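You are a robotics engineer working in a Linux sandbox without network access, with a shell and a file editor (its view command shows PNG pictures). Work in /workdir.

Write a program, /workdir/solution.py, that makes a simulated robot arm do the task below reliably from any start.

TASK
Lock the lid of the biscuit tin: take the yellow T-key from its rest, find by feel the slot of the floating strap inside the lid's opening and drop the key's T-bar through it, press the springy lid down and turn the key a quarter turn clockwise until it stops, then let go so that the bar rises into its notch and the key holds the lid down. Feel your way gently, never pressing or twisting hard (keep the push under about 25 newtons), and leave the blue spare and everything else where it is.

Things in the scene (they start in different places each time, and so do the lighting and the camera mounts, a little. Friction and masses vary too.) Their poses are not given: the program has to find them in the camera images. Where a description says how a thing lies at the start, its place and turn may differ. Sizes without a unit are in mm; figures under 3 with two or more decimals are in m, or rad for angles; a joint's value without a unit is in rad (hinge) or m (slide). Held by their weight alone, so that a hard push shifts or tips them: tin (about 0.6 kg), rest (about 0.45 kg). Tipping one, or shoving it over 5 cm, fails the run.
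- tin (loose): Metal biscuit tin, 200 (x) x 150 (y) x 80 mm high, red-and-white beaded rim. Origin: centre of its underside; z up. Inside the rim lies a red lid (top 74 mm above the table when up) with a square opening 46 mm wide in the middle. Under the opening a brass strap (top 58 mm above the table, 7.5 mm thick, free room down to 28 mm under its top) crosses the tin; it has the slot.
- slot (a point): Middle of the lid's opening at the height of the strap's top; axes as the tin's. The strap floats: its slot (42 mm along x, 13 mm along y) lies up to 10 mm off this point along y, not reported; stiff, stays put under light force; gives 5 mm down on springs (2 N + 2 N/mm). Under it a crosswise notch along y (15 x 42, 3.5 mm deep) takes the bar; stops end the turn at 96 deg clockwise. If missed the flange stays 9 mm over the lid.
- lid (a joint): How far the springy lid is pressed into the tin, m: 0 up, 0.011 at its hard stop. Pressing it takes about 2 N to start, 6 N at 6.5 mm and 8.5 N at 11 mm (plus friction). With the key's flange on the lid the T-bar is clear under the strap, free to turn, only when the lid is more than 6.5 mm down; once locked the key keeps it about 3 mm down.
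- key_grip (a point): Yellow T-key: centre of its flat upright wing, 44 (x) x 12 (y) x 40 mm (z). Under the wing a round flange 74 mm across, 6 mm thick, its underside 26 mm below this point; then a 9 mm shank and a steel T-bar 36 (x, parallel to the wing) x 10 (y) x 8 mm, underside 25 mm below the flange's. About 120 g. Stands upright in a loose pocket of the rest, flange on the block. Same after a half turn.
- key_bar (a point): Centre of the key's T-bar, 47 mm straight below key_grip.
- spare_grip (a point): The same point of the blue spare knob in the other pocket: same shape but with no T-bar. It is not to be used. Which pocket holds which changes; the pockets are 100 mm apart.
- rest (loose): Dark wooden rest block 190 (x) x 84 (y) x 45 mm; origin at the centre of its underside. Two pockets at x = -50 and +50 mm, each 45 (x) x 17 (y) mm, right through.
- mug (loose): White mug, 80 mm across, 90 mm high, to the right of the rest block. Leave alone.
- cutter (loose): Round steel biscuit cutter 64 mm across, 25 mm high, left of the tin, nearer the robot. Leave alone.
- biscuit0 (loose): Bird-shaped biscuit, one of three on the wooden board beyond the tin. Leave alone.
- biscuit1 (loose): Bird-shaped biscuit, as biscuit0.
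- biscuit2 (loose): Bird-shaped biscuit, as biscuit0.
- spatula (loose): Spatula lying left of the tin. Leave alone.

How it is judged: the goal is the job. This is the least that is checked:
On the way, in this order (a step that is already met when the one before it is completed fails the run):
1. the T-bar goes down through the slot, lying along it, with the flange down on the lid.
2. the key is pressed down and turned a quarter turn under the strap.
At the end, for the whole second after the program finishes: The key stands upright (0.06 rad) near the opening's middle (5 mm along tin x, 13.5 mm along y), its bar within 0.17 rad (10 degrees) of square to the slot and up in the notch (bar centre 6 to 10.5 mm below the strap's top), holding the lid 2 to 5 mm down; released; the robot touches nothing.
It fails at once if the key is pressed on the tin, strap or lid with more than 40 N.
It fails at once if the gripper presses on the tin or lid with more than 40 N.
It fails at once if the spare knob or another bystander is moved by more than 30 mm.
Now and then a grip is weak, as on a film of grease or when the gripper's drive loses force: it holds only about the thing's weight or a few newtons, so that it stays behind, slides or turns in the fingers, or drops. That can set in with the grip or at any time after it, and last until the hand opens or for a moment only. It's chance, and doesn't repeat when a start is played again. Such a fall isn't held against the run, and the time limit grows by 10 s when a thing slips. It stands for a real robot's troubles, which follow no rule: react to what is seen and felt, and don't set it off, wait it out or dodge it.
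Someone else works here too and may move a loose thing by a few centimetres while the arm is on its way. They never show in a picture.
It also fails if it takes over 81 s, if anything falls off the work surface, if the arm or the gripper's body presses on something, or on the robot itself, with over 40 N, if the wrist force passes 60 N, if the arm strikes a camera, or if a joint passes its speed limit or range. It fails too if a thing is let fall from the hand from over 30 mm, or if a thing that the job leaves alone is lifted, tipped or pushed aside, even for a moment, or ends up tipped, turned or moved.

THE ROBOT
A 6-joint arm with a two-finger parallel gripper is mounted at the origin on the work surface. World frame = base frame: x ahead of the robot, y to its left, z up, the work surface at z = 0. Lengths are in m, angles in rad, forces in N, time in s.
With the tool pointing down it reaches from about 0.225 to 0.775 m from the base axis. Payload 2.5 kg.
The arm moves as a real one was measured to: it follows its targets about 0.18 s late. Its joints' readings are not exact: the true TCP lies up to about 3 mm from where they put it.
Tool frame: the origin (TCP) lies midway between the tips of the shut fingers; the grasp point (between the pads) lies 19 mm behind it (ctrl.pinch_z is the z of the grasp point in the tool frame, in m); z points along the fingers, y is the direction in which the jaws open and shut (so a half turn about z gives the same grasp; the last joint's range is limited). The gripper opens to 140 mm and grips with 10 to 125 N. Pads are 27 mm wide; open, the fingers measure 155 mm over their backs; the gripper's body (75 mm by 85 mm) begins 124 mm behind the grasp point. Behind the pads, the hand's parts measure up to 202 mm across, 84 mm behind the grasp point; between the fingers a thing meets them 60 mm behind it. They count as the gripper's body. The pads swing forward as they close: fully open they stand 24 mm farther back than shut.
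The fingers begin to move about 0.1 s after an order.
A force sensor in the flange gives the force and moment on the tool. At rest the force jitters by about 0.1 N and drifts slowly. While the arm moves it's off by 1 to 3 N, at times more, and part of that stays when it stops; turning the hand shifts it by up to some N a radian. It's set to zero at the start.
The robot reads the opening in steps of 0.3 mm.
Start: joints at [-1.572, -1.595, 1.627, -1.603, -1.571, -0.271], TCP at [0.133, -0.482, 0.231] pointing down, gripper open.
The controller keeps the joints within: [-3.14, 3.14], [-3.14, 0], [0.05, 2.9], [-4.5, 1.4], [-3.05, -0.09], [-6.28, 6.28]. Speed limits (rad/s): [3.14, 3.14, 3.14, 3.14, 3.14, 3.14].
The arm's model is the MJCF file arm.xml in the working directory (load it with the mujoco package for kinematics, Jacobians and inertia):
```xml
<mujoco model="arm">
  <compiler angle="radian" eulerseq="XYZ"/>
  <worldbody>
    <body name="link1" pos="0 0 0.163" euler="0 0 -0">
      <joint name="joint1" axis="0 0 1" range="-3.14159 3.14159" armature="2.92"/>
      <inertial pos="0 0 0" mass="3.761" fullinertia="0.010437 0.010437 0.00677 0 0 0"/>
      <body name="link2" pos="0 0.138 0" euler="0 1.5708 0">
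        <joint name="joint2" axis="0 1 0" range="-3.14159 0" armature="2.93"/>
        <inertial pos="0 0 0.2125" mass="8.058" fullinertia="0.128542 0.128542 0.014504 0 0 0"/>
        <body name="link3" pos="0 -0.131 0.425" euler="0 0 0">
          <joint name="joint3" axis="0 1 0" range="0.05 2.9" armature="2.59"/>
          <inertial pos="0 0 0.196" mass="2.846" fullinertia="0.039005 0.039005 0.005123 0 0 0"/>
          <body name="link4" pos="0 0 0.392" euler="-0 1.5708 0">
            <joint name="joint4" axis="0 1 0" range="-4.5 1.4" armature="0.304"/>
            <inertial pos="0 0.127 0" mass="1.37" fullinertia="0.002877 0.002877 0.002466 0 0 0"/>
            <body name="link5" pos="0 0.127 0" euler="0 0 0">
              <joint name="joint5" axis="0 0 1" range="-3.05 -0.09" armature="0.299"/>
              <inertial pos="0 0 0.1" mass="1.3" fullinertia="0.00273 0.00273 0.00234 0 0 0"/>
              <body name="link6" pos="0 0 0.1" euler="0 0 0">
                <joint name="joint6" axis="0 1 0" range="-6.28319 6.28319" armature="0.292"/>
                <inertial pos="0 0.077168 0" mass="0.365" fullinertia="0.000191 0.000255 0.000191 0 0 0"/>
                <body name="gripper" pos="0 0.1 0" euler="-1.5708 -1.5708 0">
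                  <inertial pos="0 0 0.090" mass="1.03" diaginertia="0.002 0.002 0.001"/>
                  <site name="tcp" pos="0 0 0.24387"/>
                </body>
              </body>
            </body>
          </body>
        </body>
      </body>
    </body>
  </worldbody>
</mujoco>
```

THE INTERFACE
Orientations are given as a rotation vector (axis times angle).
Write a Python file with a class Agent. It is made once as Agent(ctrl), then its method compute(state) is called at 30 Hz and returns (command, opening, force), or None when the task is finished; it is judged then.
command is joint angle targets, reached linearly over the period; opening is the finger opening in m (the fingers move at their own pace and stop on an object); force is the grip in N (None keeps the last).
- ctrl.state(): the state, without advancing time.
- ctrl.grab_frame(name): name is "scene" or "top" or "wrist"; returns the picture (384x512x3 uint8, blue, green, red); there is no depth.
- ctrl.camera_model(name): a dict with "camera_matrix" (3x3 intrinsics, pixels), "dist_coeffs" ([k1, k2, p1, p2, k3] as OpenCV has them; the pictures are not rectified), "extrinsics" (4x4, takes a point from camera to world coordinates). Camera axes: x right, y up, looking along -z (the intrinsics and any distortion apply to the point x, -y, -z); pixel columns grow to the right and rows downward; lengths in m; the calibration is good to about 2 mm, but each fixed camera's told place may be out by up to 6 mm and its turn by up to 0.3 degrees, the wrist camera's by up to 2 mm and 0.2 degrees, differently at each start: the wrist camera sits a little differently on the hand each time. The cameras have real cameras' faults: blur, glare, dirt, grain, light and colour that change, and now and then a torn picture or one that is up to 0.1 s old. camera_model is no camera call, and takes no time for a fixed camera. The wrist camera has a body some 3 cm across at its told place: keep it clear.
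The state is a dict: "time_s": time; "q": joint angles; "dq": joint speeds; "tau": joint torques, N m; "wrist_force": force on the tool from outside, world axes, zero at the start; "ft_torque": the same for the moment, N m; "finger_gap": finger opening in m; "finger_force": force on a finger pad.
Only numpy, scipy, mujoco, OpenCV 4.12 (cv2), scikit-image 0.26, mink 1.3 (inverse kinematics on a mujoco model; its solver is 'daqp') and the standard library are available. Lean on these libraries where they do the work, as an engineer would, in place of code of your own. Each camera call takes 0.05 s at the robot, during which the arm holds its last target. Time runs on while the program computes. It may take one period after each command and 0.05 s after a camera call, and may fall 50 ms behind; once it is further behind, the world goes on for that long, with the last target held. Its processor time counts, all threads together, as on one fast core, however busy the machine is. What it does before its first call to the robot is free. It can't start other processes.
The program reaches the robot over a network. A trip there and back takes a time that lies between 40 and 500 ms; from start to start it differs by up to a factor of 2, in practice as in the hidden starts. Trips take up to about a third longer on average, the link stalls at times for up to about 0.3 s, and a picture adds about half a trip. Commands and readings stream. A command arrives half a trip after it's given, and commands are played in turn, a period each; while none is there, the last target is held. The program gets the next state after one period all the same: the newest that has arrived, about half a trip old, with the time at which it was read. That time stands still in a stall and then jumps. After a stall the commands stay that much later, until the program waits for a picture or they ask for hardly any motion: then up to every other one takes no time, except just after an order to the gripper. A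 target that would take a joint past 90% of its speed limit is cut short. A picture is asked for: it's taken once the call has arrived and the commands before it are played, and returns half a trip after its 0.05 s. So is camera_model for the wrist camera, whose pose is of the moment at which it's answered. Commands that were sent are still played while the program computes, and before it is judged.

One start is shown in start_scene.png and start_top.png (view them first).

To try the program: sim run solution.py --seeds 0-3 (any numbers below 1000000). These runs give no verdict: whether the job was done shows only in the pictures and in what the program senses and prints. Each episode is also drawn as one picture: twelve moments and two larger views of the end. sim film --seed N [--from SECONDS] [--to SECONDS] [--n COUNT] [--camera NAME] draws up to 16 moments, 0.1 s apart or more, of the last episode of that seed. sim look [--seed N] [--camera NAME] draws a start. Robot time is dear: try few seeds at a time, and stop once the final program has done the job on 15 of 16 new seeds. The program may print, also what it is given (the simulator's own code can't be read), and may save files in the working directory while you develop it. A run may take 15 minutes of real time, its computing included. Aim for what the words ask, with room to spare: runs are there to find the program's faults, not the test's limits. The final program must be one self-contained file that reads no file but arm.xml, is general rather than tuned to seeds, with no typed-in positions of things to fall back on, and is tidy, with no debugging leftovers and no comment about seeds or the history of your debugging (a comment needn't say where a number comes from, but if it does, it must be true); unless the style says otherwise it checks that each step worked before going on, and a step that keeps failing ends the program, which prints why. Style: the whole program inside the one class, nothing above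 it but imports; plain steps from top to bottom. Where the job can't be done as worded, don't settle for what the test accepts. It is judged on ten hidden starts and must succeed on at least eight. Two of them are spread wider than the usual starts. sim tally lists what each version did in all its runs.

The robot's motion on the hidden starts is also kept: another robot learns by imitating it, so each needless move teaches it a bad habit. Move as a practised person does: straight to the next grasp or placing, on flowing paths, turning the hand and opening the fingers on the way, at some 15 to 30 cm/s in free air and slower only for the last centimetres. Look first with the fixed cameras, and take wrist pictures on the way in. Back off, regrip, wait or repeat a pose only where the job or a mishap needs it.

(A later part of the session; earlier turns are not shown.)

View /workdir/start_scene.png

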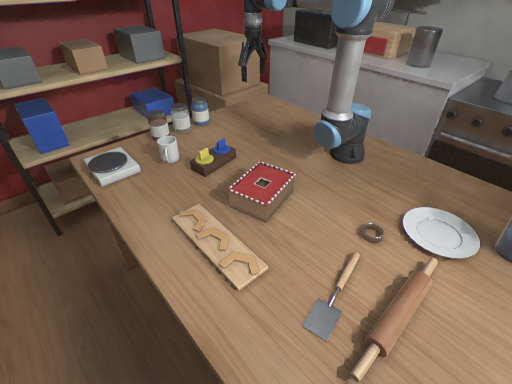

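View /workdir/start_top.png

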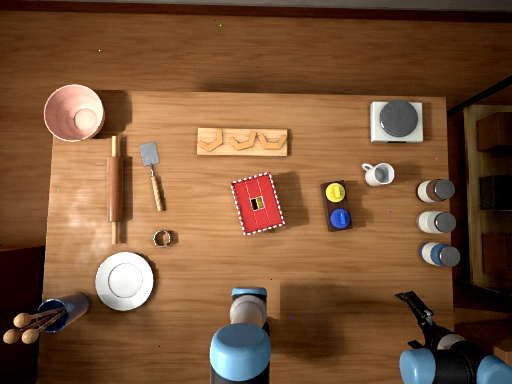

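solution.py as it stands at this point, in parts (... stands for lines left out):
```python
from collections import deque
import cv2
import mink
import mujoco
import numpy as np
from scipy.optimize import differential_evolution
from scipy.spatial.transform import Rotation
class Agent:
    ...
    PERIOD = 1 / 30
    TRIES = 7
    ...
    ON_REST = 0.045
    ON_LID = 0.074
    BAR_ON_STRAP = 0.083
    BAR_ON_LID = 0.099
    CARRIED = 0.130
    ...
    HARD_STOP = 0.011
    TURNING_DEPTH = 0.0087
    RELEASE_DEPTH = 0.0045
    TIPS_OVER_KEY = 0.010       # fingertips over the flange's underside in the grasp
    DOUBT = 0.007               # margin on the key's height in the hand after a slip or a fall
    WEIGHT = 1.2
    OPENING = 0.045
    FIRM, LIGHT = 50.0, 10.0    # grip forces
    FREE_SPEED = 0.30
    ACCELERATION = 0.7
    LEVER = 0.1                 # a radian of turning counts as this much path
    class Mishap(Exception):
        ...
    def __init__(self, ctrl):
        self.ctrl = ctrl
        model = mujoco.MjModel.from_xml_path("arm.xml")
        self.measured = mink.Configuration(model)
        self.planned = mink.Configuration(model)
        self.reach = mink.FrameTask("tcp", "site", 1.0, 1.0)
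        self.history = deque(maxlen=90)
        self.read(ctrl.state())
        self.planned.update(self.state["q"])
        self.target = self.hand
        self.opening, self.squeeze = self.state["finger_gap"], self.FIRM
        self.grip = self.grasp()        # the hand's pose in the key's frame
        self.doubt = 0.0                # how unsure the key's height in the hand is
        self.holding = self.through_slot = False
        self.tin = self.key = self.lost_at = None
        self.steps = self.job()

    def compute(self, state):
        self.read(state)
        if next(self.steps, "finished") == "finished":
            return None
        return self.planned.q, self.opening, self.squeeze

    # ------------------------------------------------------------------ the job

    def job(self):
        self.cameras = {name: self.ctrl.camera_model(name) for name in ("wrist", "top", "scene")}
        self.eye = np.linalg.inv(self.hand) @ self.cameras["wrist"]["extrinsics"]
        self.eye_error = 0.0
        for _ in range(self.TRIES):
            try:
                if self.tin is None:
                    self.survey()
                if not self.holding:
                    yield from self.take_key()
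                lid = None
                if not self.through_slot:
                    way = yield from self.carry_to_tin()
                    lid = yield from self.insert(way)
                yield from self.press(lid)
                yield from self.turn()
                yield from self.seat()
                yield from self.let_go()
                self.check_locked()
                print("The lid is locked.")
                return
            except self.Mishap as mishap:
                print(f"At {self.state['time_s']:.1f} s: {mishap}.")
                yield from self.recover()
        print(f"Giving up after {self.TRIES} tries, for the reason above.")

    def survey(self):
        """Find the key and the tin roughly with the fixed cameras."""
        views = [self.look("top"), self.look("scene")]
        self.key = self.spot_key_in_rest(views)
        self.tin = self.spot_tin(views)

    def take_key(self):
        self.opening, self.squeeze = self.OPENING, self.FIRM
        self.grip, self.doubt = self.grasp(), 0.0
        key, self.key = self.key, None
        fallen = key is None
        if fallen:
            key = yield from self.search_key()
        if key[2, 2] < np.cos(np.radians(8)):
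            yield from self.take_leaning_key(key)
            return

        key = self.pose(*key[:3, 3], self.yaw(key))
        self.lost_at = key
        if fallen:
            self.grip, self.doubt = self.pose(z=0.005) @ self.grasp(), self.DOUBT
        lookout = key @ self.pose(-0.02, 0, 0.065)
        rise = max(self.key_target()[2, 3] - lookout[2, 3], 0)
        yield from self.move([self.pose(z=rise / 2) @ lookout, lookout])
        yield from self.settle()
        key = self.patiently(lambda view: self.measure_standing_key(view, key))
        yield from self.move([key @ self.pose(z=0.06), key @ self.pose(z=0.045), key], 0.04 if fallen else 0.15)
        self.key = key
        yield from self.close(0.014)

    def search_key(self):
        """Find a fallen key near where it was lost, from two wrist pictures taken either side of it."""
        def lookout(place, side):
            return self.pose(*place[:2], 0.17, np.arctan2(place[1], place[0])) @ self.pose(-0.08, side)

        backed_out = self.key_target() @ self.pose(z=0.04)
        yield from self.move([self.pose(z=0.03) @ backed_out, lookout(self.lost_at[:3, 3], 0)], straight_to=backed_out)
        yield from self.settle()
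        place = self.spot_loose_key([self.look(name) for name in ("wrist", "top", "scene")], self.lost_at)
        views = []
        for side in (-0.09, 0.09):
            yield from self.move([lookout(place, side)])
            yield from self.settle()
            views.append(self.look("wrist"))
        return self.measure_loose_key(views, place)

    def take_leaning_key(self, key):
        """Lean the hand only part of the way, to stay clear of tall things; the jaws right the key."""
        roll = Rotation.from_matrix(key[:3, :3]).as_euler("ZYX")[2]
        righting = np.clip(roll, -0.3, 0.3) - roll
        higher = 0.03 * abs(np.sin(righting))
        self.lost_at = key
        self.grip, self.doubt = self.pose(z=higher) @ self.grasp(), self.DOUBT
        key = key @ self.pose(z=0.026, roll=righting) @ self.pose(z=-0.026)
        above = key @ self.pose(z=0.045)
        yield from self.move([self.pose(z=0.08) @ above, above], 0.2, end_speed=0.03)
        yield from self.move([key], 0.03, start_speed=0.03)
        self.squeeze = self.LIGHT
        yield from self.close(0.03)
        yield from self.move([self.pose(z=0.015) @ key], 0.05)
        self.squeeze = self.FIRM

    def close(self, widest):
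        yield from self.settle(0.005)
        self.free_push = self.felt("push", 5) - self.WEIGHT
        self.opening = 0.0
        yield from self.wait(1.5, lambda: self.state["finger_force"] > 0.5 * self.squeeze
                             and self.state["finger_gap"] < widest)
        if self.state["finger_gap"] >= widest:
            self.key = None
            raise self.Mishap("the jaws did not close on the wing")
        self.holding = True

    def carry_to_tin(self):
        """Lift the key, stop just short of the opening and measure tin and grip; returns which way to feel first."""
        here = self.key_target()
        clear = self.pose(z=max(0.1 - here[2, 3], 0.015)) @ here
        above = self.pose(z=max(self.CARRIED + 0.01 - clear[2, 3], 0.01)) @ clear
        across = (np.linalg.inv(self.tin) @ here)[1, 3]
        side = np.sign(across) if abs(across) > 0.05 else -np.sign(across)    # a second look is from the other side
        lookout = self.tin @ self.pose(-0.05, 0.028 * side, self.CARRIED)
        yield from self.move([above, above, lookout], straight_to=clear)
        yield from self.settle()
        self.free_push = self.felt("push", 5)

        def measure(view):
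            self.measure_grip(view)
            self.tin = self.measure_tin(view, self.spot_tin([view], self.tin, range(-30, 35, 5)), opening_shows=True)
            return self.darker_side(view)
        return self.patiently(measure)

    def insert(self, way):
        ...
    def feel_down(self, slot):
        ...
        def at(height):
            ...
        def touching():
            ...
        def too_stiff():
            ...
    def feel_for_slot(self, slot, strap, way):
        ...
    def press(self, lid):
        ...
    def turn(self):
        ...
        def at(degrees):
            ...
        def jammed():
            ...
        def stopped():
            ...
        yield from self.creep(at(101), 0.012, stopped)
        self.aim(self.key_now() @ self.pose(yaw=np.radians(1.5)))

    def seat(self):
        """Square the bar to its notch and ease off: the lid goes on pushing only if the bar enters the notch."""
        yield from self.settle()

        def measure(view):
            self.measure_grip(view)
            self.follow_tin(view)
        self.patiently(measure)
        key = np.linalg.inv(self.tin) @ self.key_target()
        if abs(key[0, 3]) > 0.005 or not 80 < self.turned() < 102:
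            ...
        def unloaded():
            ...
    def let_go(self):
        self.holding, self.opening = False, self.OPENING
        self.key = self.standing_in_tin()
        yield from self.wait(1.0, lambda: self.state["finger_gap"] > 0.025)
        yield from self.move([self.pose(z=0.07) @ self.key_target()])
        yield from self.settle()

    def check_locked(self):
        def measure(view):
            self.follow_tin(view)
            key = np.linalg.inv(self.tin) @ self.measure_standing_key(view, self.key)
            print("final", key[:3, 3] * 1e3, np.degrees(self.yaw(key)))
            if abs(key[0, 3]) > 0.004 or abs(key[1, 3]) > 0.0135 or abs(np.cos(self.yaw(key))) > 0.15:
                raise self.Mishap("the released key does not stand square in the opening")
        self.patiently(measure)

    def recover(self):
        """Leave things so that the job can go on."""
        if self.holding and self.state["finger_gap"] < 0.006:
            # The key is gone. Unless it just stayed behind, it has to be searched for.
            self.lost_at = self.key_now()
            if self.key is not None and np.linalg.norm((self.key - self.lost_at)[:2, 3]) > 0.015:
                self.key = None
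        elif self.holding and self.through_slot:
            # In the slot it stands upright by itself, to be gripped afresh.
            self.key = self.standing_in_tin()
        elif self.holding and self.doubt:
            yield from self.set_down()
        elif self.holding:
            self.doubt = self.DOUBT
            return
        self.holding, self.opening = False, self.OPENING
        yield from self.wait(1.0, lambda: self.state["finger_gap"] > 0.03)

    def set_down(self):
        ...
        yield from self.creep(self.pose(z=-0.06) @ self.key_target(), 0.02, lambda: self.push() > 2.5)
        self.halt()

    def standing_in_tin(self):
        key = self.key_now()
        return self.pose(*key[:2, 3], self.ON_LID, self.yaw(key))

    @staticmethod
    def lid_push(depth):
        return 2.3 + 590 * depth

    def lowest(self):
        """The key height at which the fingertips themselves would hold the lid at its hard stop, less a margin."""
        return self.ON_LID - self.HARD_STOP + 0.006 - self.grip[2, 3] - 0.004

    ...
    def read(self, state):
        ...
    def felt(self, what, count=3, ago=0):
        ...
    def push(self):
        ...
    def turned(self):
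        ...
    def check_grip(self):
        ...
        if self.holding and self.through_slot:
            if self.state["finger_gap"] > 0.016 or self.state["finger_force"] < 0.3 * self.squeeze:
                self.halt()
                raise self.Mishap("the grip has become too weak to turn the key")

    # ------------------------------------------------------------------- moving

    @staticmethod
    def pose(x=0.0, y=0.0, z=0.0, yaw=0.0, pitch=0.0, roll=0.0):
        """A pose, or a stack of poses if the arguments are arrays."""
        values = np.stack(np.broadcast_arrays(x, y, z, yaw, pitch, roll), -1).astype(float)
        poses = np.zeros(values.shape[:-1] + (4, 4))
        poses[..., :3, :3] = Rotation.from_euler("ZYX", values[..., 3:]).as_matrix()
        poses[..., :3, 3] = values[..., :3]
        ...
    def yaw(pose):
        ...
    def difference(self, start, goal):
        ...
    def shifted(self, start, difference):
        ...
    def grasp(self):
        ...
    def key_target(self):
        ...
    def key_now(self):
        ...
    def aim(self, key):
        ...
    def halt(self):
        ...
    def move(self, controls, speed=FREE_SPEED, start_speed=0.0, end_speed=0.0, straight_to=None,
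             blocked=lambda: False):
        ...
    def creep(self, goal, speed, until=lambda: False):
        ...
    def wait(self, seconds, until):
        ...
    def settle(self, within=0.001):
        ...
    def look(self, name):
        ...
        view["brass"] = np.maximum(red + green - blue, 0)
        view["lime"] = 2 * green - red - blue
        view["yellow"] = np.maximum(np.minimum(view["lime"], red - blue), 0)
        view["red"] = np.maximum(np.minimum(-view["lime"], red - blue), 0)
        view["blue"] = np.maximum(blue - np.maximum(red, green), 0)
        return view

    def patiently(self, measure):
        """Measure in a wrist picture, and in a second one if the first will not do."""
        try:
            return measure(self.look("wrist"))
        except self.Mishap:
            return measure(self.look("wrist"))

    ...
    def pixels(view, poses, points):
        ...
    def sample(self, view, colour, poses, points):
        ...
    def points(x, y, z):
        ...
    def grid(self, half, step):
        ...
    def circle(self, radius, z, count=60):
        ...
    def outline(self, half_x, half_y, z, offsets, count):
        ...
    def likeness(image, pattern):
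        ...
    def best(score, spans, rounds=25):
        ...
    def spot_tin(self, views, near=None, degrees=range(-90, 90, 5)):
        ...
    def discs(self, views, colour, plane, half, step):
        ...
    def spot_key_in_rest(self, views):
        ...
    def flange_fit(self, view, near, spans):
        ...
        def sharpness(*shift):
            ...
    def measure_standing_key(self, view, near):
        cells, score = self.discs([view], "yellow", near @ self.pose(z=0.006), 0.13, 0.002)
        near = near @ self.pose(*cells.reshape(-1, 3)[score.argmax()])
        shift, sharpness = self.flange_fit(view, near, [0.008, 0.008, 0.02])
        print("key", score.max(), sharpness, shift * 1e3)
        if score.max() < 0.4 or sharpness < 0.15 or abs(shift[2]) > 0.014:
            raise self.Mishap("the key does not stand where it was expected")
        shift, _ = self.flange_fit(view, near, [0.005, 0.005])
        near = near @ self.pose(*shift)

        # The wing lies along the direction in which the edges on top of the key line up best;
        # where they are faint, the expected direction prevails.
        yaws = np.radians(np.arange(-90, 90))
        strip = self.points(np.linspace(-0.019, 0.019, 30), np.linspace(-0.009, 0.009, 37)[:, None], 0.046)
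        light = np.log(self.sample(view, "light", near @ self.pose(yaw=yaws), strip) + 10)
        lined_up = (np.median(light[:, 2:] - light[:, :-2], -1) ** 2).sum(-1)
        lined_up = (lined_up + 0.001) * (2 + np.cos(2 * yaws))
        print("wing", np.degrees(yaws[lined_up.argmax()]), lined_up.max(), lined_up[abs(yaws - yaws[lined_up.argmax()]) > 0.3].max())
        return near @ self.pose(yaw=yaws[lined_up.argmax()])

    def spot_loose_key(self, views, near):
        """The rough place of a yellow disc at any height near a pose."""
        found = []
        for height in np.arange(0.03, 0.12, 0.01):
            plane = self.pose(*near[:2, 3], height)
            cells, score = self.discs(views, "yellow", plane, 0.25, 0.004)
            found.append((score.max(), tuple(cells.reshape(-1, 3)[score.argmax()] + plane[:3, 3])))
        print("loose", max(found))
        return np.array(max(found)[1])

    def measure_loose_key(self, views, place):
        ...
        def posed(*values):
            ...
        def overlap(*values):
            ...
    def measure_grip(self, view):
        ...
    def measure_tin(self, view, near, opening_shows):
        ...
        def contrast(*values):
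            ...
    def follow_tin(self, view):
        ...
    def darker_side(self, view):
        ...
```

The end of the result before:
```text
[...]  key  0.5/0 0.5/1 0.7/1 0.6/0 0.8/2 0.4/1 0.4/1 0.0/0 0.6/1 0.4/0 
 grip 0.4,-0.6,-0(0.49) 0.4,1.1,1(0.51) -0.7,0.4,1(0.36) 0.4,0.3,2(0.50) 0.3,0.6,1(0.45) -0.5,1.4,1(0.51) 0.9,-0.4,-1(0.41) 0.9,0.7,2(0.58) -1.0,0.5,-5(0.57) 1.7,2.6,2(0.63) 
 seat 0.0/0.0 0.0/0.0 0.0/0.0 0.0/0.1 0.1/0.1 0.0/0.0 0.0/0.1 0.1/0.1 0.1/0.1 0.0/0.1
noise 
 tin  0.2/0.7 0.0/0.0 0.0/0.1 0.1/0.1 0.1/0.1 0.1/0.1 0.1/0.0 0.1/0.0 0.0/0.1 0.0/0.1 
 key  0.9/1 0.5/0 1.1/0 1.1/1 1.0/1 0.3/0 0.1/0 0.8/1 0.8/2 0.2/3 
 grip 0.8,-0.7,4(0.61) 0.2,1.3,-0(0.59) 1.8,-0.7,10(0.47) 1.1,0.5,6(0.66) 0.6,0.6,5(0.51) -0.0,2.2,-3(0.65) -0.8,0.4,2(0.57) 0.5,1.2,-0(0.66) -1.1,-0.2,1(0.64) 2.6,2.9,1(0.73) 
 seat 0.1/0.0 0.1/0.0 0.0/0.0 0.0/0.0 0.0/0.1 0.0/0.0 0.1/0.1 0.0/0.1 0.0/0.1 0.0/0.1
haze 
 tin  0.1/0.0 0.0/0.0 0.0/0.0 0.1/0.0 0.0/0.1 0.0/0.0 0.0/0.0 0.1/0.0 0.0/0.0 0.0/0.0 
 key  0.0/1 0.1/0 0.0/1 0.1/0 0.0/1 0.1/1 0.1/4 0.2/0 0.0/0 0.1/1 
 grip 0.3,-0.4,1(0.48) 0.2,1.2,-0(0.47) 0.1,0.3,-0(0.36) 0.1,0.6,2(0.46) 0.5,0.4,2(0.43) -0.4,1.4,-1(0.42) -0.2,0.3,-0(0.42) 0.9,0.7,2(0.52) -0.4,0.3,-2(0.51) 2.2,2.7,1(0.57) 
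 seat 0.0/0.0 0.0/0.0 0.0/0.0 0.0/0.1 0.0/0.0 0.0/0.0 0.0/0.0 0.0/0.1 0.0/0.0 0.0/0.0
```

```bash
cd /workdir; cp solution.py dev/with_prints.py; python3 - <<'E'
import re
s=open('solution.py').read()
def rep(a,b):
    global s
    assert s.count(a)==1,(a,s.count(a)); s=s.replace(a,b)
s=re.sub(r'''\n *print\(["'](spot_tin|spot_rest|key|wing|loose|loosefit|grip3|tin|slot|seat|final|lid)["'],.*''','',s)
a=s.index("    def job(self)"); b=s.index("    def close(self")
s=s[:a]+'''    def job(self):
        self.cameras = {name: self.ctrl.camera_model(name) for name in ("wrist", "top", "scene")}
        self.eye = np.linalg.inv(self.hand) @ self.cameras["wrist"]["extrinsics"]
        for _ in range(self.TRIES):
            try:
                if self.tin is None:
                    self.survey()
                if not self.holding:
                    yield from self.take_key() if self.key is not None else self.take_fallen_key()
                lid = None
                if not self.through_slot:
                    way = yield from self.carry_to_tin()
                    lid = yield from self.insert(way)
                yield from self.press(lid)
                yield from self.turn()
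                yield from self.seat()
                yield from self.let_go()
                self.check_locked()
                return
            except self.Mishap as mishap:
                print(f"At {self.state['time_s']:.1f} s: {mishap}.")
                yield from self.recover()
            if self.state["time_s"] > self.LAST_TRY:
                break
        print("Giving up for the reason above: no tries or time left.")

    def survey(self):
        """Find the key and the tin roughly with the fixed cameras."""
        views = [self.look("top"), self.look("scene")]
        self.key = self.spot_key_in_rest(views)
        self.tin = self.spot_tin(views)

    def take_key(self):
        """Grip the upright key, measuring it with the wrist camera on the way in."""
        self.opening, self.squeeze = self.OPENING, self.FIRM
        self.grip, self.doubt = self.grasp(), 0.0
        self.last_seen, self.key = self.key, None
        lookout = self.last_seen @ self.pose(-0.02, 0, 0.065)
        descent = max(self.key_target()[2, 3] - lookout[2, 3], 0)
        yield from self.move([self.pose(z=descent / 2) @ lookout, lookout])
        yield from self.settle()
        key = self.measure(lambda view: self.measure_standing_key(view, self.last_seen))
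        yield from self.move([key @ self.pose(z=0.06), key @ self.pose(z=0.045), key], 0.15)
        yield from self.close(0.014)
        self.key = key

    def take_fallen_key(self):
        """Lean the hand only part of the way with the key, to stay clear of tall things; the jaws right it."""
        self.opening, self.squeeze = self.OPENING, self.LIGHT
        self.grip, self.doubt = self.grasp(), self.DOUBT
        key = self.last_seen = yield from self.search_key()
        roll = Rotation.from_matrix(key[:3, :3]).as_euler("ZYX")[2]
        righting = np.clip(roll, -0.3, 0.3) - roll
        self.grip = self.pose(z=max(0.03 * abs(np.sin(righting)), 0.005)) @ self.grasp()
        key = key @ self.pose(z=0.026, roll=righting) @ self.pose(z=-0.026)
        above = key @ self.pose(z=0.045)
        yield from self.move([self.pose(z=0.08) @ above, above], 0.2, end_speed=0.03)
        yield from self.move([key], 0.03, start_speed=0.03)
        yield from self.close(0.03)
        yield from self.move([self.pose(z=0.015) @ key], 0.05)
        self.squeeze = self.FIRM

    def search_key(self):
        """Find a fallen key near where it was last seen, from wrist pictures taken either side of it."""
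        def lookout(place, side):
            return self.pose(*place[:2], 0.17, np.arctan2(place[1], place[0])) @ self.pose(-0.08, side)

        backed_out = self.key_target() @ self.pose(z=0.04)
        yield from self.move([self.pose(z=0.03) @ backed_out, lookout(self.last_seen[:3, 3], 0)],
                             straight_to=backed_out)
        yield from self.settle()
        place = self.spot_loose_key([self.look(name) for name in ("wrist", "top", "scene")], self.last_seen)
        views = []
        for side in (-0.09, 0.09):
            yield from self.move([lookout(place, side)])
            yield from self.settle()
            views.append(self.look("wrist"))
        key = self.measure_loose_key(views, place)
        if key[2, 2] > np.cos(np.radians(10)):
            # The outline of an upright key does not show which way its wing lies.
            key = self.pose(*key[:3, 3])
            key = key @ self.pose(yaw=self.wing_direction(views, key, preference=0))
        return key

'''+s[b:]
rep('''        if self.state["finger_gap"] >= widest:
            self.key = None
''','''        if self.state["finger_gap"] >= widest:
''')
s=s.replace("self.patiently(measure)","self.measure(in_picture)").replace("def measure(view):","def in_picture(view):").replace("lost_at","last_seen")
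a=s.index("    def patiently"); b=s.index("    @staticmethod\n    def pixels")
s=s[:a]+'''    def measure(self, in_picture):
        """Measure in a wrist picture, and in a second one if the first will not do."""
        try:
            return in_picture(self.look("wrist"))
        except self.Mishap:
            return in_picture(self.look("wrist"))

'''+s[b:]
a=s.index("    def check_locked"); b=s.index("    def recover")
s=s[:a]+'''    def check_locked(self):
        def in_picture(view):
            self.follow_tin(view)
            return np.linalg.inv(self.tin) @ self.measure_standing_key(view, self.key)

        try:
            key = self.measure(in_picture)
        except self.Mishap as mishap:
            print(f"The lid felt locked, but the last picture could not confirm it: {mishap}.")
            return
        x, y, turned = key[0, 3], key[1, 3], -np.degrees(self.yaw(key))
        stands = f"({1000 * x:.1f}, {1000 * y:.1f}) mm from the middle, turned {turned:.0f} degrees"
        if abs(x) > 0.004 or abs(y) > 0.0135 or abs(turned - 90) > 9:
            raise self.Mishap(f"the released key stands {stands}")
        print(f"The lid is locked: the key stands {stands}.")

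'''+s[b:]
a=s.index("\n        # The wing lies along"); b=s.index("    def spot_loose_key")
s=s[:a]+'''        return near @ self.pose(yaw=self.wing_direction([view], near, preference=0.5))

    def wing_direction(self, views, key, preference):
        """The turn of this key pose at which the wing's edges line up best, with some preference for none."""
        yaws = np.radians(np.arange(-90, 90))
        strip = self.points(np.linspace(-0.019, 0.019, 30), np.linspace(-0.009, 0.009, 37)[:, None], 0.046)
        lined_up = 0.001
        for view in views:
            light = np.log(self.sample(view, "light", key @ self.pose(yaw=yaws), strip) + 10)
            lined_up = lined_up + (np.median(light[:, 2:] - light[:, :-2], -1) ** 2).sum(-1)
        return yaws[(lined_up * (1 + preference * np.cos(2 * yaws))).argmax()]

'''+s[b:]
rep("        self.eye_error = 0.0\n","") if "        self.eye_error = 0.0\n" in s else None
rep('''        self.holding = self.through_slot = False
        self.tin = self.key = self.last_seen = None
''','''        self.free_push = 0.0            # what the force sensor reads with the key hanging free
        self.eye_error = 0.0            # the wrist camera's measured offset across the jaws
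        self.holding = self.through_slot = False
        self.tin = None
        self.key = None                 # where the key stands or was taken from, if that is known
        self.last_seen = None           # where to search for it if not
''')
rep("    TRIES = 7\n","    TRIES = 7\n    LAST_TRY = 66.0             # no new try is begun after this time\n")
open('solution.py','w').write(s)
E
cat solution.py; awk 'length>120{print FILENAME": "FNR}' solution.py
```

```text
from collections import deque

import cv2
import mink
import mujoco
import numpy as np
from scipy.optimize import differential_evolution
from scipy.spatial.transform import Rotation


class Agent:
    """Locks the biscuit tin with the yellow T-key.

    The steps are generators that yield once a control period. Poses are 4x4
    matrices, and all motion is given as poses of the key, held or to be held.
    The key's frame is at the middle of its flange's underside, x along wing and
    bar. The tin's frame is on the table under the middle of the opening.
    """

    PERIOD = 1 / 30
    TRIES = 7
    LAST_TRY = 66.0             # no new try is begun after this time

    # Heights of the flange's underside over the table.
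    ON_REST = 0.045
    ON_LID = 0.074
    BAR_ON_STRAP = 0.083
    BAR_ON_LID = 0.099
    CARRIED = 0.130

    # How far the lid is down.
    HARD_STOP = 0.011
    TURNING_DEPTH = 0.0087
    RELEASE_DEPTH = 0.0045

    TIPS_OVER_KEY = 0.010       # fingertips over the flange's underside in the grasp
    DOUBT = 0.007               # margin on the key's height in the hand after a slip or a fall
    WEIGHT = 1.2
    OPENING = 0.045
    FIRM, LIGHT = 50.0, 10.0    # grip forces
    FREE_SPEED = 0.30
    ACCELERATION = 0.7
    LEVER = 0.1                 # a radian of turning counts as this much path

    class Mishap(Exception):
        """A step did not work."""

    def __init__(self, ctrl):
        self.ctrl = ctrl
        model = mujoco.MjModel.from_xml_path("arm.xml")
        self.measured = mink.Configuration(model)
        self.planned = mink.Configuration(model)
        self.reach = mink.FrameTask("tcp", "site", 1.0, 1.0)
        self.history = deque(maxlen=90)
        self.read(ctrl.state())
        self.planned.update(self.state["q"])
        self.target = self.hand
        self.opening, self.squeeze = self.state["finger_gap"], self.FIRM
        self.grip = self.grasp()        # the hand's pose in the key's frame
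        self.doubt = 0.0                # how unsure the key's height in the hand is
        self.free_push = 0.0            # what the force sensor reads with the key hanging free
        self.eye_error = 0.0            # the wrist camera's measured offset across the jaws
        self.holding = self.through_slot = False
        self.tin = None
        self.key = None                 # where the key stands or was taken from, if that is known
        self.last_seen = None           # where to search for it if not
        self.steps = self.job()

    def compute(self, state):
        self.read(state)
        if next(self.steps, "finished") == "finished":
            return None
        return self.planned.q, self.opening, self.squeeze

    # ------------------------------------------------------------------ the job

    def job(self):
        self.cameras = {name: self.ctrl.camera_model(name) for name in ("wrist", "top", "scene")}
        self.eye = np.linalg.inv(self.hand) @ self.cameras["wrist"]["extrinsics"]
        for _ in range(self.TRIES):
            try:
                if self.tin is None:
                    self.survey()
                if not self.holding:
                    yield from self.take_key() if self.key is not None else self.take_fallen_key()
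                lid = None
                if not self.through_slot:
                    way = yield from self.carry_to_tin()
                    lid = yield from self.insert(way)
                yield from self.press(lid)
                yield from self.turn()
                yield from self.seat()
                yield from self.let_go()
                self.check_locked()
                return
            except self.Mishap as mishap:
                print(f"At {self.state['time_s']:.1f} s: {mishap}.")
                yield from self.recover()
            if self.state["time_s"] > self.LAST_TRY:
                break
        print("Giving up for the reason above: no tries or time left.")

    def survey(self):
        """Find the key and the tin roughly with the fixed cameras."""
        views = [self.look("top"), self.look("scene")]
        self.key = self.spot_key_in_rest(views)
        self.tin = self.spot_tin(views)

    def take_key(self):
        """Grip the upright key, measuring it with the wrist camera on the way in."""
        self.opening, self.squeeze = self.OPENING, self.FIRM
        self.grip, self.doubt = self.grasp(), 0.0
        self.last_seen, self.key = self.key, None
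        lookout = self.last_seen @ self.pose(-0.02, 0, 0.065)
        descent = max(self.key_target()[2, 3] - lookout[2, 3], 0)
        yield from self.move([self.pose(z=descent / 2) @ lookout, lookout])
        yield from self.settle()
        key = self.measure(lambda view: self.measure_standing_key(view, self.last_seen))
        yield from self.move([key @ self.pose(z=0.06), key @ self.pose(z=0.045), key], 0.15)
        yield from self.close(0.014)
        self.key = key

    def take_fallen_key(self):
        """Lean the hand only part of the way with the key, to stay clear of tall things; the jaws right it."""
        self.opening, self.squeeze = self.OPENING, self.LIGHT
        self.grip, self.doubt = self.grasp(), self.DOUBT
        key = self.last_seen = yield from self.search_key()
        roll = Rotation.from_matrix(key[:3, :3]).as_euler("ZYX")[2]
        righting = np.clip(roll, -0.3, 0.3) - roll
        self.grip = self.pose(z=max(0.03 * abs(np.sin(righting)), 0.005)) @ self.grasp()
        key = key @ self.pose(z=0.026, roll=righting) @ self.pose(z=-0.026)
        above = key @ self.pose(z=0.045)
        yield from self.move([self.pose(z=0.08) @ above, above], 0.2, end_speed=0.03)
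        yield from self.move([key], 0.03, start_speed=0.03)
        yield from self.close(0.03)
        yield from self.move([self.pose(z=0.015) @ key], 0.05)
        self.squeeze = self.FIRM

    def search_key(self):
        """Find a fallen key near where it was last seen, from wrist pictures taken either side of it."""
        def lookout(place, side):
            return self.pose(*place[:2], 0.17, np.arctan2(place[1], place[0])) @ self.pose(-0.08, side)

        backed_out = self.key_target() @ self.pose(z=0.04)
        yield from self.move([self.pose(z=0.03) @ backed_out, lookout(self.last_seen[:3, 3], 0)],
                             straight_to=backed_out)
        yield from self.settle()
        place = self.spot_loose_key([self.look(name) for name in ("wrist", "top", "scene")], self.last_seen)
        views = []
        for side in (-0.09, 0.09):
            yield from self.move([lookout(place, side)])
            yield from self.settle()
            views.append(self.look("wrist"))
        key = self.measure_loose_key(views, place)
        if key[2, 2] > np.cos(np.radians(10)):
            # The outline of an upright key does not show which way its wing lies.
            key = self.pose(*key[:3, 3])
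            key = key @ self.pose(yaw=self.wing_direction(views, key, preference=0))
        return key

    def close(self, widest):
        yield from self.settle(0.005)
        self.free_push = self.felt("push", 5) - self.WEIGHT
        self.opening = 0.0
        yield from self.wait(1.5, lambda: self.state["finger_force"] > 0.5 * self.squeeze
                             and self.state["finger_gap"] < widest)
        if self.state["finger_gap"] >= widest:
            raise self.Mishap("the jaws did not close on the wing")
        self.holding = True

    def carry_to_tin(self):
        """Lift the key, stop just short of the opening and measure tin and grip; returns which way to feel first."""
        here = self.key_target()
        clear = self.pose(z=max(0.1 - here[2, 3], 0.015)) @ here
        above = self.pose(z=max(self.CARRIED + 0.01 - clear[2, 3], 0.01)) @ clear
        across = (np.linalg.inv(self.tin) @ here)[1, 3]
        side = np.sign(across) if abs(across) > 0.05 else -np.sign(across)    # a second look is from the other side
        lookout = self.tin @ self.pose(-0.05, 0.028 * side, self.CARRIED)
        yield from self.move([above, above, lookout], straight_to=clear)
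        yield from self.settle()
        self.free_push = self.felt("push", 5)

        def in_picture(view):
            self.measure_grip(view)
            self.tin = self.measure_tin(view, self.spot_tin([view], self.tin, range(-30, 35, 5)), opening_shows=True)
            return self.darker_side(view)
        return self.measure(in_picture)

    def insert(self, way):
        """Go down the middle of the opening and feel the bar through the slot; returns where the lid was met."""
        slot = 0.0
        over = self.tin @ self.pose(0, slot, self.BAR_ON_LID + 0.003 + self.doubt)
        yield from self.move([self.pose(z=0.02) @ over, self.pose(z=0.015) @ over, over], 0.15, end_speed=0.03)
        for _ in range(3):
            touch, on_strap = yield from self.feel_down(slot)
            if not on_strap:
                self.through_slot = True
                if self.doubt or abs(touch - self.ON_LID) > 0.002:
                    self.halt()
                    raise self.Mishap("the key is in the slot, but may sit askew in the hand")
                return touch
            slot = yield from self.feel_for_slot(slot, touch, way)
        raise self.Mishap("the bar does not go through the slot")

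    def feel_down(self, slot):
        """Lower the key; returns the height at which it touched, and whether that was the strap and not the lid."""
        def at(height):
            return self.tin @ self.pose(0, slot, height)

        def touching():
            return self.push() > 3.0

        slow_from = min(self.BAR_ON_STRAP + 0.004 + self.doubt, self.key_target()[2, 3])
        if not (yield from self.creep(at(slow_from), 0.025, touching)):
            if not (yield from self.creep(at(self.lowest()), 0.010, touching)):
                raise self.Mishap("the key met nothing")
        touch = next((past["height"] for past in reversed(self.history) if past["push"] - self.free_push < 1.3),
                     self.key_now()[2, 3])
        if touch > (self.BAR_ON_STRAP + self.BAR_ON_LID) / 2 + self.doubt / 2:
            self.halt()
            raise self.Mishap("the bar landed on the lid")
        if not self.doubt and touch > self.BAR_ON_STRAP - 0.002:
            return touch, True

        # The lid yields and is pressed on down; the strap is three times as stiff.
        def too_stiff():
            return self.push() > self.lid_push(touch - self.key_now()[2, 3]) + 2.5

        yield from self.creep(at(touch - self.TURNING_DEPTH), 0.010, too_stiff)
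        return touch, too_stiff() and touch - self.key_now()[2, 3] < 0.005

    def feel_for_slot(self, slot, strap, way):
        """Slide the bar lightly across the strap, one way and if need be the other, until the push falls away."""
        height = strap - 0.0016
        self.aim(self.tin @ self.pose(0, slot, height))
        for end in (0.012 * way, -0.012 * way):
            if (yield from self.creep(self.tin @ self.pose(0, end, height), 0.008, lambda: self.push() < 1.5)):
                slot = (np.linalg.inv(self.tin) @ self.key_now())[1, 3] + 0.0008 * np.sign(end)
                self.aim(self.tin @ self.pose(0, slot, height))
                return slot
        raise self.Mishap("no slot was felt")

    def press(self, lid):
        """Make sure the lid is down far enough; if the push says otherwise, go by the lid's hard stop."""
        if lid is not None:
            expected = self.lid_push(self.TURNING_DEPTH)
            yield from self.wait(0.6, lambda: self.key_now()[2, 3] < lid - self.TURNING_DEPTH + 0.0015)
            if expected - 1.8 < self.push() < expected + 3:
                return
        self.halt()
        bottom = self.pose(z=self.lowest() - self.key_target()[2, 3]) @ self.key_target()
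        yield from self.creep(bottom, 0.006, lambda: self.push() > 6)
        if not (yield from self.creep(bottom, 0.0025, lambda: self.push() > 12)):
            raise self.Mishap("the lid's stop was not felt")
        self.aim(self.pose(z=self.HARD_STOP - self.TURNING_DEPTH) @ self.key_now())
        yield from self.settle()

    def turn(self):
        """Turn clockwise, slowly for the last degrees, until the stop is felt."""
        start = self.key_target()
        begun = self.turned()
        untwisted = self.felt("twist", 10)

        def at(degrees):
            return start @ self.pose(yaw=np.radians(min(begun - degrees, 0)))

        def jammed():
            # The sensor's zero wanders as the hand turns.
            return self.felt("twist") > untwisted + 0.13 + 0.0014 * (self.turned() - begun)

        def stopped():
            return self.turned() > 85 and self.felt("twist") > self.felt("twist", 12, ago=6) + 0.037

        yield from self.move([at(86)], 0.13, end_speed=0.012, blocked=jammed)
        yield from self.creep(at(101), 0.012, stopped)
        self.aim(self.key_now() @ self.pose(yaw=np.radians(1.5)))

    def seat(self):
        """Square the bar to its notch and ease off: the lid goes on pushing only if the bar enters the notch."""
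        yield from self.settle()

        def in_picture(view):
            self.measure_grip(view)
            self.follow_tin(view)
        self.measure(in_picture)
        key = np.linalg.inv(self.tin) @ self.key_target()
        if abs(key[0, 3]) > 0.005 or not 80 < self.turned() < 102:
            raise self.Mishap("the key stopped short of its notch")
        square = self.tin @ self.pose(0, key[1, 3], key[2, 3], -np.pi / 2)
        yield from self.creep(square, 0.025)
        eased = self.pose(z=self.TURNING_DEPTH - self.RELEASE_DEPTH) @ square
        pressed = self.felt("push", 6)

        def unloaded():
            return self.felt("push") < pressed - 5.3

        yield from self.creep(eased, 0.007, unloaded)
        yield from self.wait(0.6, lambda: unloaded() or self.key_now()[2, 3] > eased[2, 3] - 0.0004)
        if unloaded():
            self.halt()
            raise self.Mishap("the bar did not rise into its notch")

    def let_go(self):
        self.holding, self.opening = False, self.OPENING
        self.key = self.standing_in_tin()
        yield from self.wait(1.0, lambda: self.state["finger_gap"] > 0.025)
        yield from self.move([self.pose(z=0.07) @ self.key_target()])
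        yield from self.settle()

    def check_locked(self):
        def in_picture(view):
            self.follow_tin(view)
            return np.linalg.inv(self.tin) @ self.measure_standing_key(view, self.key)

        try:
            key = self.measure(in_picture)
        except self.Mishap as mishap:
            print(f"The lid felt locked, but the last picture could not confirm it: {mishap}.")
            return
        x, y, turned = key[0, 3], key[1, 3], -np.degrees(self.yaw(key))
        stands = f"({1000 * x:.1f}, {1000 * y:.1f}) mm from the middle, turned {turned:.0f} degrees"
        if abs(x) > 0.004 or abs(y) > 0.0135 or abs(turned - 90) > 9:
< truncated lines 323-480 >
...     self.check_grip()
            if until():
                return True
            self.aim(self.shifted(start, way * step / count))
            yield
        return False

    def wait(self, seconds, until):
        for _ in range(round(seconds / self.PERIOD)):
            if until():
                return
            yield

    def settle(self, within=0.001):
        yield from self.wait(1.5, lambda: np.linalg.norm(self.difference(self.hand, self.target)) < within)
        self.check_grip()

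    # ------------------------------------------------------------------- seeing

    def look(self, name):
        """Take a picture; returns its camera model with maps of the colours that matter."""
        picture = self.ctrl.grab_frame(name)
        self.read(self.ctrl.state())
        view = dict(self.cameras[name])
        if name == "wrist":
            view["extrinsics"] = self.hand @ self.eye
        blue, green, red = cv2.split(cv2.GaussianBlur(picture.astype(np.float32), (0, 0), 0.7))
        view["light"] = (green + blue) / 2
        view["brass"] = np.maximum(red + green - blue, 0)
        view["lime"] = 2 * green - red - blue
        view["yellow"] = np.maximum(np.minimum(view["lime"], red - blue), 0)
        view["red"] = np.maximum(np.minimum(-view["lime"], red - blue), 0)
        view["blue"] = np.maximum(blue - np.maximum(red, green), 0)
        return view

    def measure(self, in_picture):
        """Measure in a wrist picture, and in a second one if the first will not do."""
        try:
            return in_picture(self.look("wrist"))
        except self.Mishap:
            return in_picture(self.look("wrist"))

    @staticmethod
    def pixels(view, poses, points):
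        """Where a body's points show in the picture, for one pose or a stack of poses of the body."""
        seen = np.linalg.inv(view["extrinsics"]) @ poses
        local = points.reshape(-1, 3) @ np.swapaxes(seen[..., :3, :3], -1, -2) + seen[..., None, :3, 3]
        depth = np.maximum(-local[..., 2], 1e-3)
        x, y = local[..., 0] / depth, -local[..., 1] / depth
        k1, k2, p1, p2, k3 = view["dist_coeffs"]
        r2 = np.minimum(x * x + y * y, 2.5)
        gain = 1 + r2 * (k1 + r2 * (k2 + r2 * k3))
        bent = np.stack([x * gain + 2 * p1 * x * y + p2 * (r2 + 2 * x * x),
                         y * gain + 2 * p2 * x * y + p1 * (r2 + 2 * y * y)], -1)
        matrix = view["camera_matrix"]
        return (bent * np.diag(matrix)[:2] + matrix[:2, 2]).astype(np.float32)

    def sample(self, view, colour, poses, points):
        where = self.pixels(view, poses, points).reshape(-1, points.shape[-2], 2)
        values = cv2.remap(view[colour], where, None, cv2.INTER_LINEAR, borderMode=cv2.BORDER_REPLICATE)
        return values.reshape(poses.shape[:-2] + points.shape[:-1])

    @staticmethod
    def points(x, y, z):
        return np.stack(np.broadcast_arrays(x, y, z), -1)

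    def grid(self, half, step):
        line = np.arange(-round(half / step), round(half / step) + 1) * step
        return self.points(line[:, None], line, 0.0)

    def circle(self, radius, z, count=60):
        angles = np.linspace(0, 2 * np.pi, count, endpoint=False)
        return self.points(radius * np.cos(angles), radius * np.sin(angles), z)

    def outline(self, half_x, half_y, z, offsets, count):
        """Points along a rectangle's four sides, moved outward by each offset: (offset, side, count, 3)."""
        along = np.linspace(-0.85, 0.85, count)
        out = np.array(offsets)[:, None]
        sides = [(half_x + out, half_y * along), (-half_x - out, half_y * along),
                 (half_x * along, half_y + out), (half_x * along, -half_y - out)]
        return np.stack([self.points(x, y, z) for x, y in sides], 1)

    @staticmethod
    def likeness(image, pattern):
        """Squared normalised correlation with a pattern; faint contrast counts for little."""
        pattern = (pattern - pattern.mean()).astype(np.float32)
        edge = len(pattern) // 2
        mean = cv2.boxFilter(image, -1, pattern.shape, borderType=cv2.BORDER_CONSTANT)
        square = cv2.boxFilter(image ** 2, -1, pattern.shape, borderType=cv2.BORDER_CONSTANT)
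        padded = cv2.copyMakeBorder(image, edge, edge, edge, edge, cv2.BORDER_CONSTANT)
        match = np.maximum(cv2.matchTemplate(padded, pattern, cv2.TM_CCORR), 0)
        return match ** 2 / ((pattern ** 2).sum() * pattern.size * (np.maximum(square - mean ** 2, 0) + 9))

    @staticmethod
    def best(score, spans, rounds=25):
        """The values within +-spans that give the highest score, and that score."""
        found = differential_evolution(lambda values: -score(*values), [(-s, s) for s in spans], maxiter=rounds,
                                       popsize=12, tol=1e-4, polish=False, vectorized=True, updating="deferred", rng=0)
        return found.x, -found.fun

    def spot_tin(self, views, near=None, degrees=range(-90, 90, 5)):
        """The tin's rough pose: a red rectangle with a hole, anywhere in reach or near a pose."""
        if near is None:
            plane, half, step = self.pose(0.5, 0, self.ON_LID), 0.45, 0.005
        else:
            plane, half, step = near @ self.pose(z=self.ON_LID), 0.2, 0.003
        cells = self.grid(half, step)
        maps = [self.sample(view, "red", plane, cells) for view in views]
        found = []
        for yaw in np.radians(degrees):
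            u, v, _ = np.moveaxis(abs(self.grid(0.135, step) @ self.pose(yaw=yaw)[:3, :3]), -1, 0)
            inside = np.minimum(np.minimum(0.096 - u, 0.071 - v), np.maximum(u, v) - 0.025)
            score = sum(self.likeness(image, np.clip(inside / step + 0.5, 0, 1)) for image in maps)
            found.append((score.max(), score.argmax(), yaw))
        score, cell, yaw = max(found)
        if score < 0.2:
            raise self.Mishap("the tin is not to be seen")
        return plane @ self.pose(*cells.reshape(-1, 3)[cell][:2], -self.ON_LID, yaw)

    def discs(self, views, colour, plane, half, step):
        """Cells of a plane, and how much each looks like the middle of a flange of this colour."""
        cells = self.grid(half, step)
        pattern = np.clip((0.037 - np.linalg.norm(self.grid(0.06, step), axis=-1)) / step + 0.5, 0, 1)
        return cells, sum(self.likeness(self.sample(view, colour, plane, cells), pattern) for view in views)

    def spot_key_in_rest(self, views):
        """The key's rough pose: a yellow disc 100 mm from a blue one."""
        plane, step = self.pose(0.5, 0, self.ON_REST + 0.01), 0.004
        cells, yellow = self.discs(views, "yellow", plane, 0.55, step)
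        _, blue = self.discs(views, "blue", plane, 0.55, step)
        ring = abs(np.linalg.norm(self.grid(0.11, step), axis=-1) - 0.1) < 0.008
        pair = np.minimum(yellow, cv2.dilate(blue, ring.astype(np.uint8)))
        if pair.max() < 0.25:
            raise self.Mishap("the key is not to be seen in its rest")
        key = cells.reshape(-1, 3)[(yellow + pair).argmax()]
        apart = abs(np.linalg.norm(cells - key, axis=-1) - 0.1) < 0.012
        x, y, _ = cells.reshape(-1, 3)[(blue * apart).argmax()] - key
        return self.pose(*(key + plane[:3, 3])[:2], self.ON_REST, (np.arctan2(y, x) + np.pi / 2) % np.pi - np.pi / 2)

    def flange_fit(self, view, near, spans):
        """The shift from this key pose at which yellow ends most sharply at the flange's outline."""
        camera = (np.linalg.inv(near) @ view["extrinsics"])[:3, 3]
        heights = np.where(self.circle(1.0, 0.0) @ camera < 0.037, 0.006, 0.0)
        ring = np.array([self.circle(radius, heights) for radius in (0.0349, 0.0379)])
        level = np.percentile(self.sample(view, "yellow", near, self.circle(0.028, 0.006)), 75) + 15

        def sharpness(*shift):
            values = self.sample(view, "lime", near @ self.pose(*shift), ring)
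            return np.clip((values[..., 0, :] - values[..., 1, :]) / level, 0, 2).mean(-1)
        return self.best(sharpness, spans, 15 * len(spans))

    def measure_standing_key(self, view, near):
        cells, score = self.discs([view], "yellow", near @ self.pose(z=0.006), 0.13, 0.002)
        near = near @ self.pose(*cells.reshape(-1, 3)[score.argmax()])
        shift, sharpness = self.flange_fit(view, near, [0.008, 0.008, 0.02])
        if score.max() < 0.4 or sharpness < 0.15 or abs(shift[2]) > 0.014:
            raise self.Mishap("the key does not stand where it was expected")
        shift, _ = self.flange_fit(view, near, [0.005, 0.005])
        near = near @ self.pose(*shift)
        return near @ self.pose(yaw=self.wing_direction([view], near, preference=0.5))

    def wing_direction(self, views, key, preference):
        """The turn of this key pose at which the wing's edges line up best, with some preference for none."""
        yaws = np.radians(np.arange(-90, 90))
        strip = self.points(np.linspace(-0.019, 0.019, 30), np.linspace(-0.009, 0.009, 37)[:, None], 0.046)
        lined_up = 0.001
        for view in views:
            light = np.log(self.sample(view, "light", key @ self.pose(yaw=yaws), strip) + 10)
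            lined_up = lined_up + (np.median(light[:, 2:] - light[:, :-2], -1) ** 2).sum(-1)
        return yaws[(lined_up * (1 + preference * np.cos(2 * yaws))).argmax()]

    def spot_loose_key(self, views, near):
        """The rough place of a yellow disc at any height near a pose."""
        found = []
        for height in np.arange(0.03, 0.12, 0.01):
            plane = self.pose(*near[:2, 3], height)
            cells, score = self.discs(views, "yellow", plane, 0.25, 0.004)
            found.append((score.max(), tuple(cells.reshape(-1, 3)[score.argmax()] + plane[:3, 3])))
        return np.array(max(found)[1])

    def measure_loose_key(self, views, place):
        """Fit the outline of flange and wing to the yellow patch in each view."""
        flange = np.vstack([self.circle(0.0366, z, 20) for z in (0.0, 0.006)])
        wing = np.array([(x, y, z) for x in (-0.022, 0.022) for y in (-0.006, 0.006) for z in (0.006, 0.046)])
        patches, planes = [], []
        for view in views:
            centre = self.pixels(view, self.pose(*place), np.zeros(3))[0]
            corner = np.clip(centre.round().astype(int) - 64, 0, np.array(view["light"].shape[::-1]) - 128)
            window = np.s_[corner[1]:corner[1] + 128, corner[0]:corner[0] + 128]
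            hue = cv2.GaussianBlur(view["yellow"][window] / (view["light"][window] + view["yellow"][window] / 2 + 20), (0, 0), 0.8)
            mask = hue > (np.percentile(hue, 97) + np.median(hue)) / 2
            count, labels, stats, middles = cv2.connectedComponentsWithStats(mask.astype(np.uint8))
            if count < 2:
                raise self.Mishap("the key is not to be seen")
            largest = 1 + stats[1:, cv2.CC_STAT_AREA].argmax()
            patches.append((corner, (labels == largest).astype(np.uint8)))
            ray = cv2.undistortPoints(middles[largest] + corner, view["camera_matrix"], view["dist_coeffs"]).ravel()
            toward = np.linalg.inv(view["extrinsics"])
            planes += [toward[0] + ray[0] * toward[2], toward[1] - ray[1] * toward[2]]
        planes = np.array(planes)
        middle = self.pose(*np.linalg.lstsq(planes[:, :3], -planes[:, 3])[0])

        def posed(*values):
            return middle @ self.pose(*values) @ self.pose(z=-0.008)

        def overlap(*values):
            poses = posed(*values)
            total = np.zeros(len(poses))
            for view, (corner, patch) in zip(views, patches):
                parts = [((self.pixels(view, poses, part) - corner) * 16).astype(np.int32) for part in (flange, wing)]
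                for index, shapes in enumerate(zip(*parts)):
                    drawn = np.zeros_like(patch)
                    for shape in shapes:
                        cv2.fillConvexPoly(drawn, cv2.convexHull(shape), 1, shift=4)
                    total[index] += cv2.countNonZero(drawn & patch) / cv2.countNonZero(drawn | patch)
            return total / len(views)
        values, fit = self.best(overlap, [0.015, 0.015, 0.02, 1.8, 1.1, 1.1], 100)
        if fit < 0.85:
            raise self.Mishap("the key does not lie so that its wing can be gripped")
        return posed(*values)

    def measure_grip(self, view):
        """Measure where the key sits in the hand, and with that how the camera sits on the hand."""
        spans = [0.004, 0.008, 0.008] if self.through_slot else [0.014, 0.008, 0.03]
        (x, y, z), sharpness = self.flange_fit(view, self.key_now(), spans)
        if sharpness < 0.15 or abs(self.eye_error + y) > 0.0045 or self.state["finger_gap"] < 0.009:
            self.doubt = self.DOUBT
            raise self.Mishap("the key does not sit straight in the hand")
        if not self.through_slot and (self.doubt or z < -self.DOUBT or abs(x) > 0.0035):
            self.grip, self.doubt = self.pose(-x, 0, -z) @ self.grip, self.DOUBT
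        # The jaws centre the wing, so an offset across them is the camera's own error.
        self.eye_error += y
        self.eye[1, 3] += y
        view["extrinsics"] = self.hand @ self.eye

    def measure_tin(self, view, near, opening_shows):
        """Fit the inner edge of the beaded rim and, if it shows, the white frame of the opening."""
        rim = self.outline(0.0955, 0.0705, 0.080, [-0.0015, 0.0015], 40)
        frame = self.outline(0.0217, 0.0217, self.ON_LID, [-0.0025, 0, 0.0025], 12)

        def contrast(*values):
            poses = near @ self.pose(*values)
            total = [-1, 1] @ self.sample(view, "light", poses, rim).mean((-1, -2)).T
            if opening_shows:
                total += [-0.5, 1, -0.5] @ self.sample(view, "light", poses, frame).mean((-1, -2)).T
            return total
        (x, y, z, yaw), found = self.best(contrast, [0.008, 0.008, 0.006, 0.1], 40)
        if found < 18:
            raise self.Mishap("the tin's edges are not to be seen")
        return near @ self.pose(x, y, 0, yaw)

    def follow_tin(self, view):
        """Measure the tin with the key in it; a key that jams can drag it round clockwise."""
        try:
            self.tin = self.measure_tin(view, self.tin, opening_shows=False)
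        except self.Mishap:
            rough = self.spot_tin([view], self.tin, range(-110, 20, 5))
            self.tin = self.measure_tin(view, rough, opening_shows=False)

    def darker_side(self, view):
        """The side of the opening, +1 or -1 along the tin's y, on which a dark band shows in the strap."""
        places = np.arange(-0.0105, 0.0106, 0.00025)
        across = np.array([-0.008, -0.007, -0.005, -0.004, 0, 0.004, 0.005, 0.007, 0.008])
        strip = self.points(np.linspace(0, 0.015, 12), across[:, None], 0.056)
        profiles = np.log(self.sample(view, "brass", self.tin @ self.pose(y=places), strip).mean(-1) + 10)
        score = profiles @ [1, 1, -0.9, -0.9, -0.4, -0.9, -0.9, 1, 1]
        return 1 if places[score.argmax()] > 0 else -1
solution.py: 669
```

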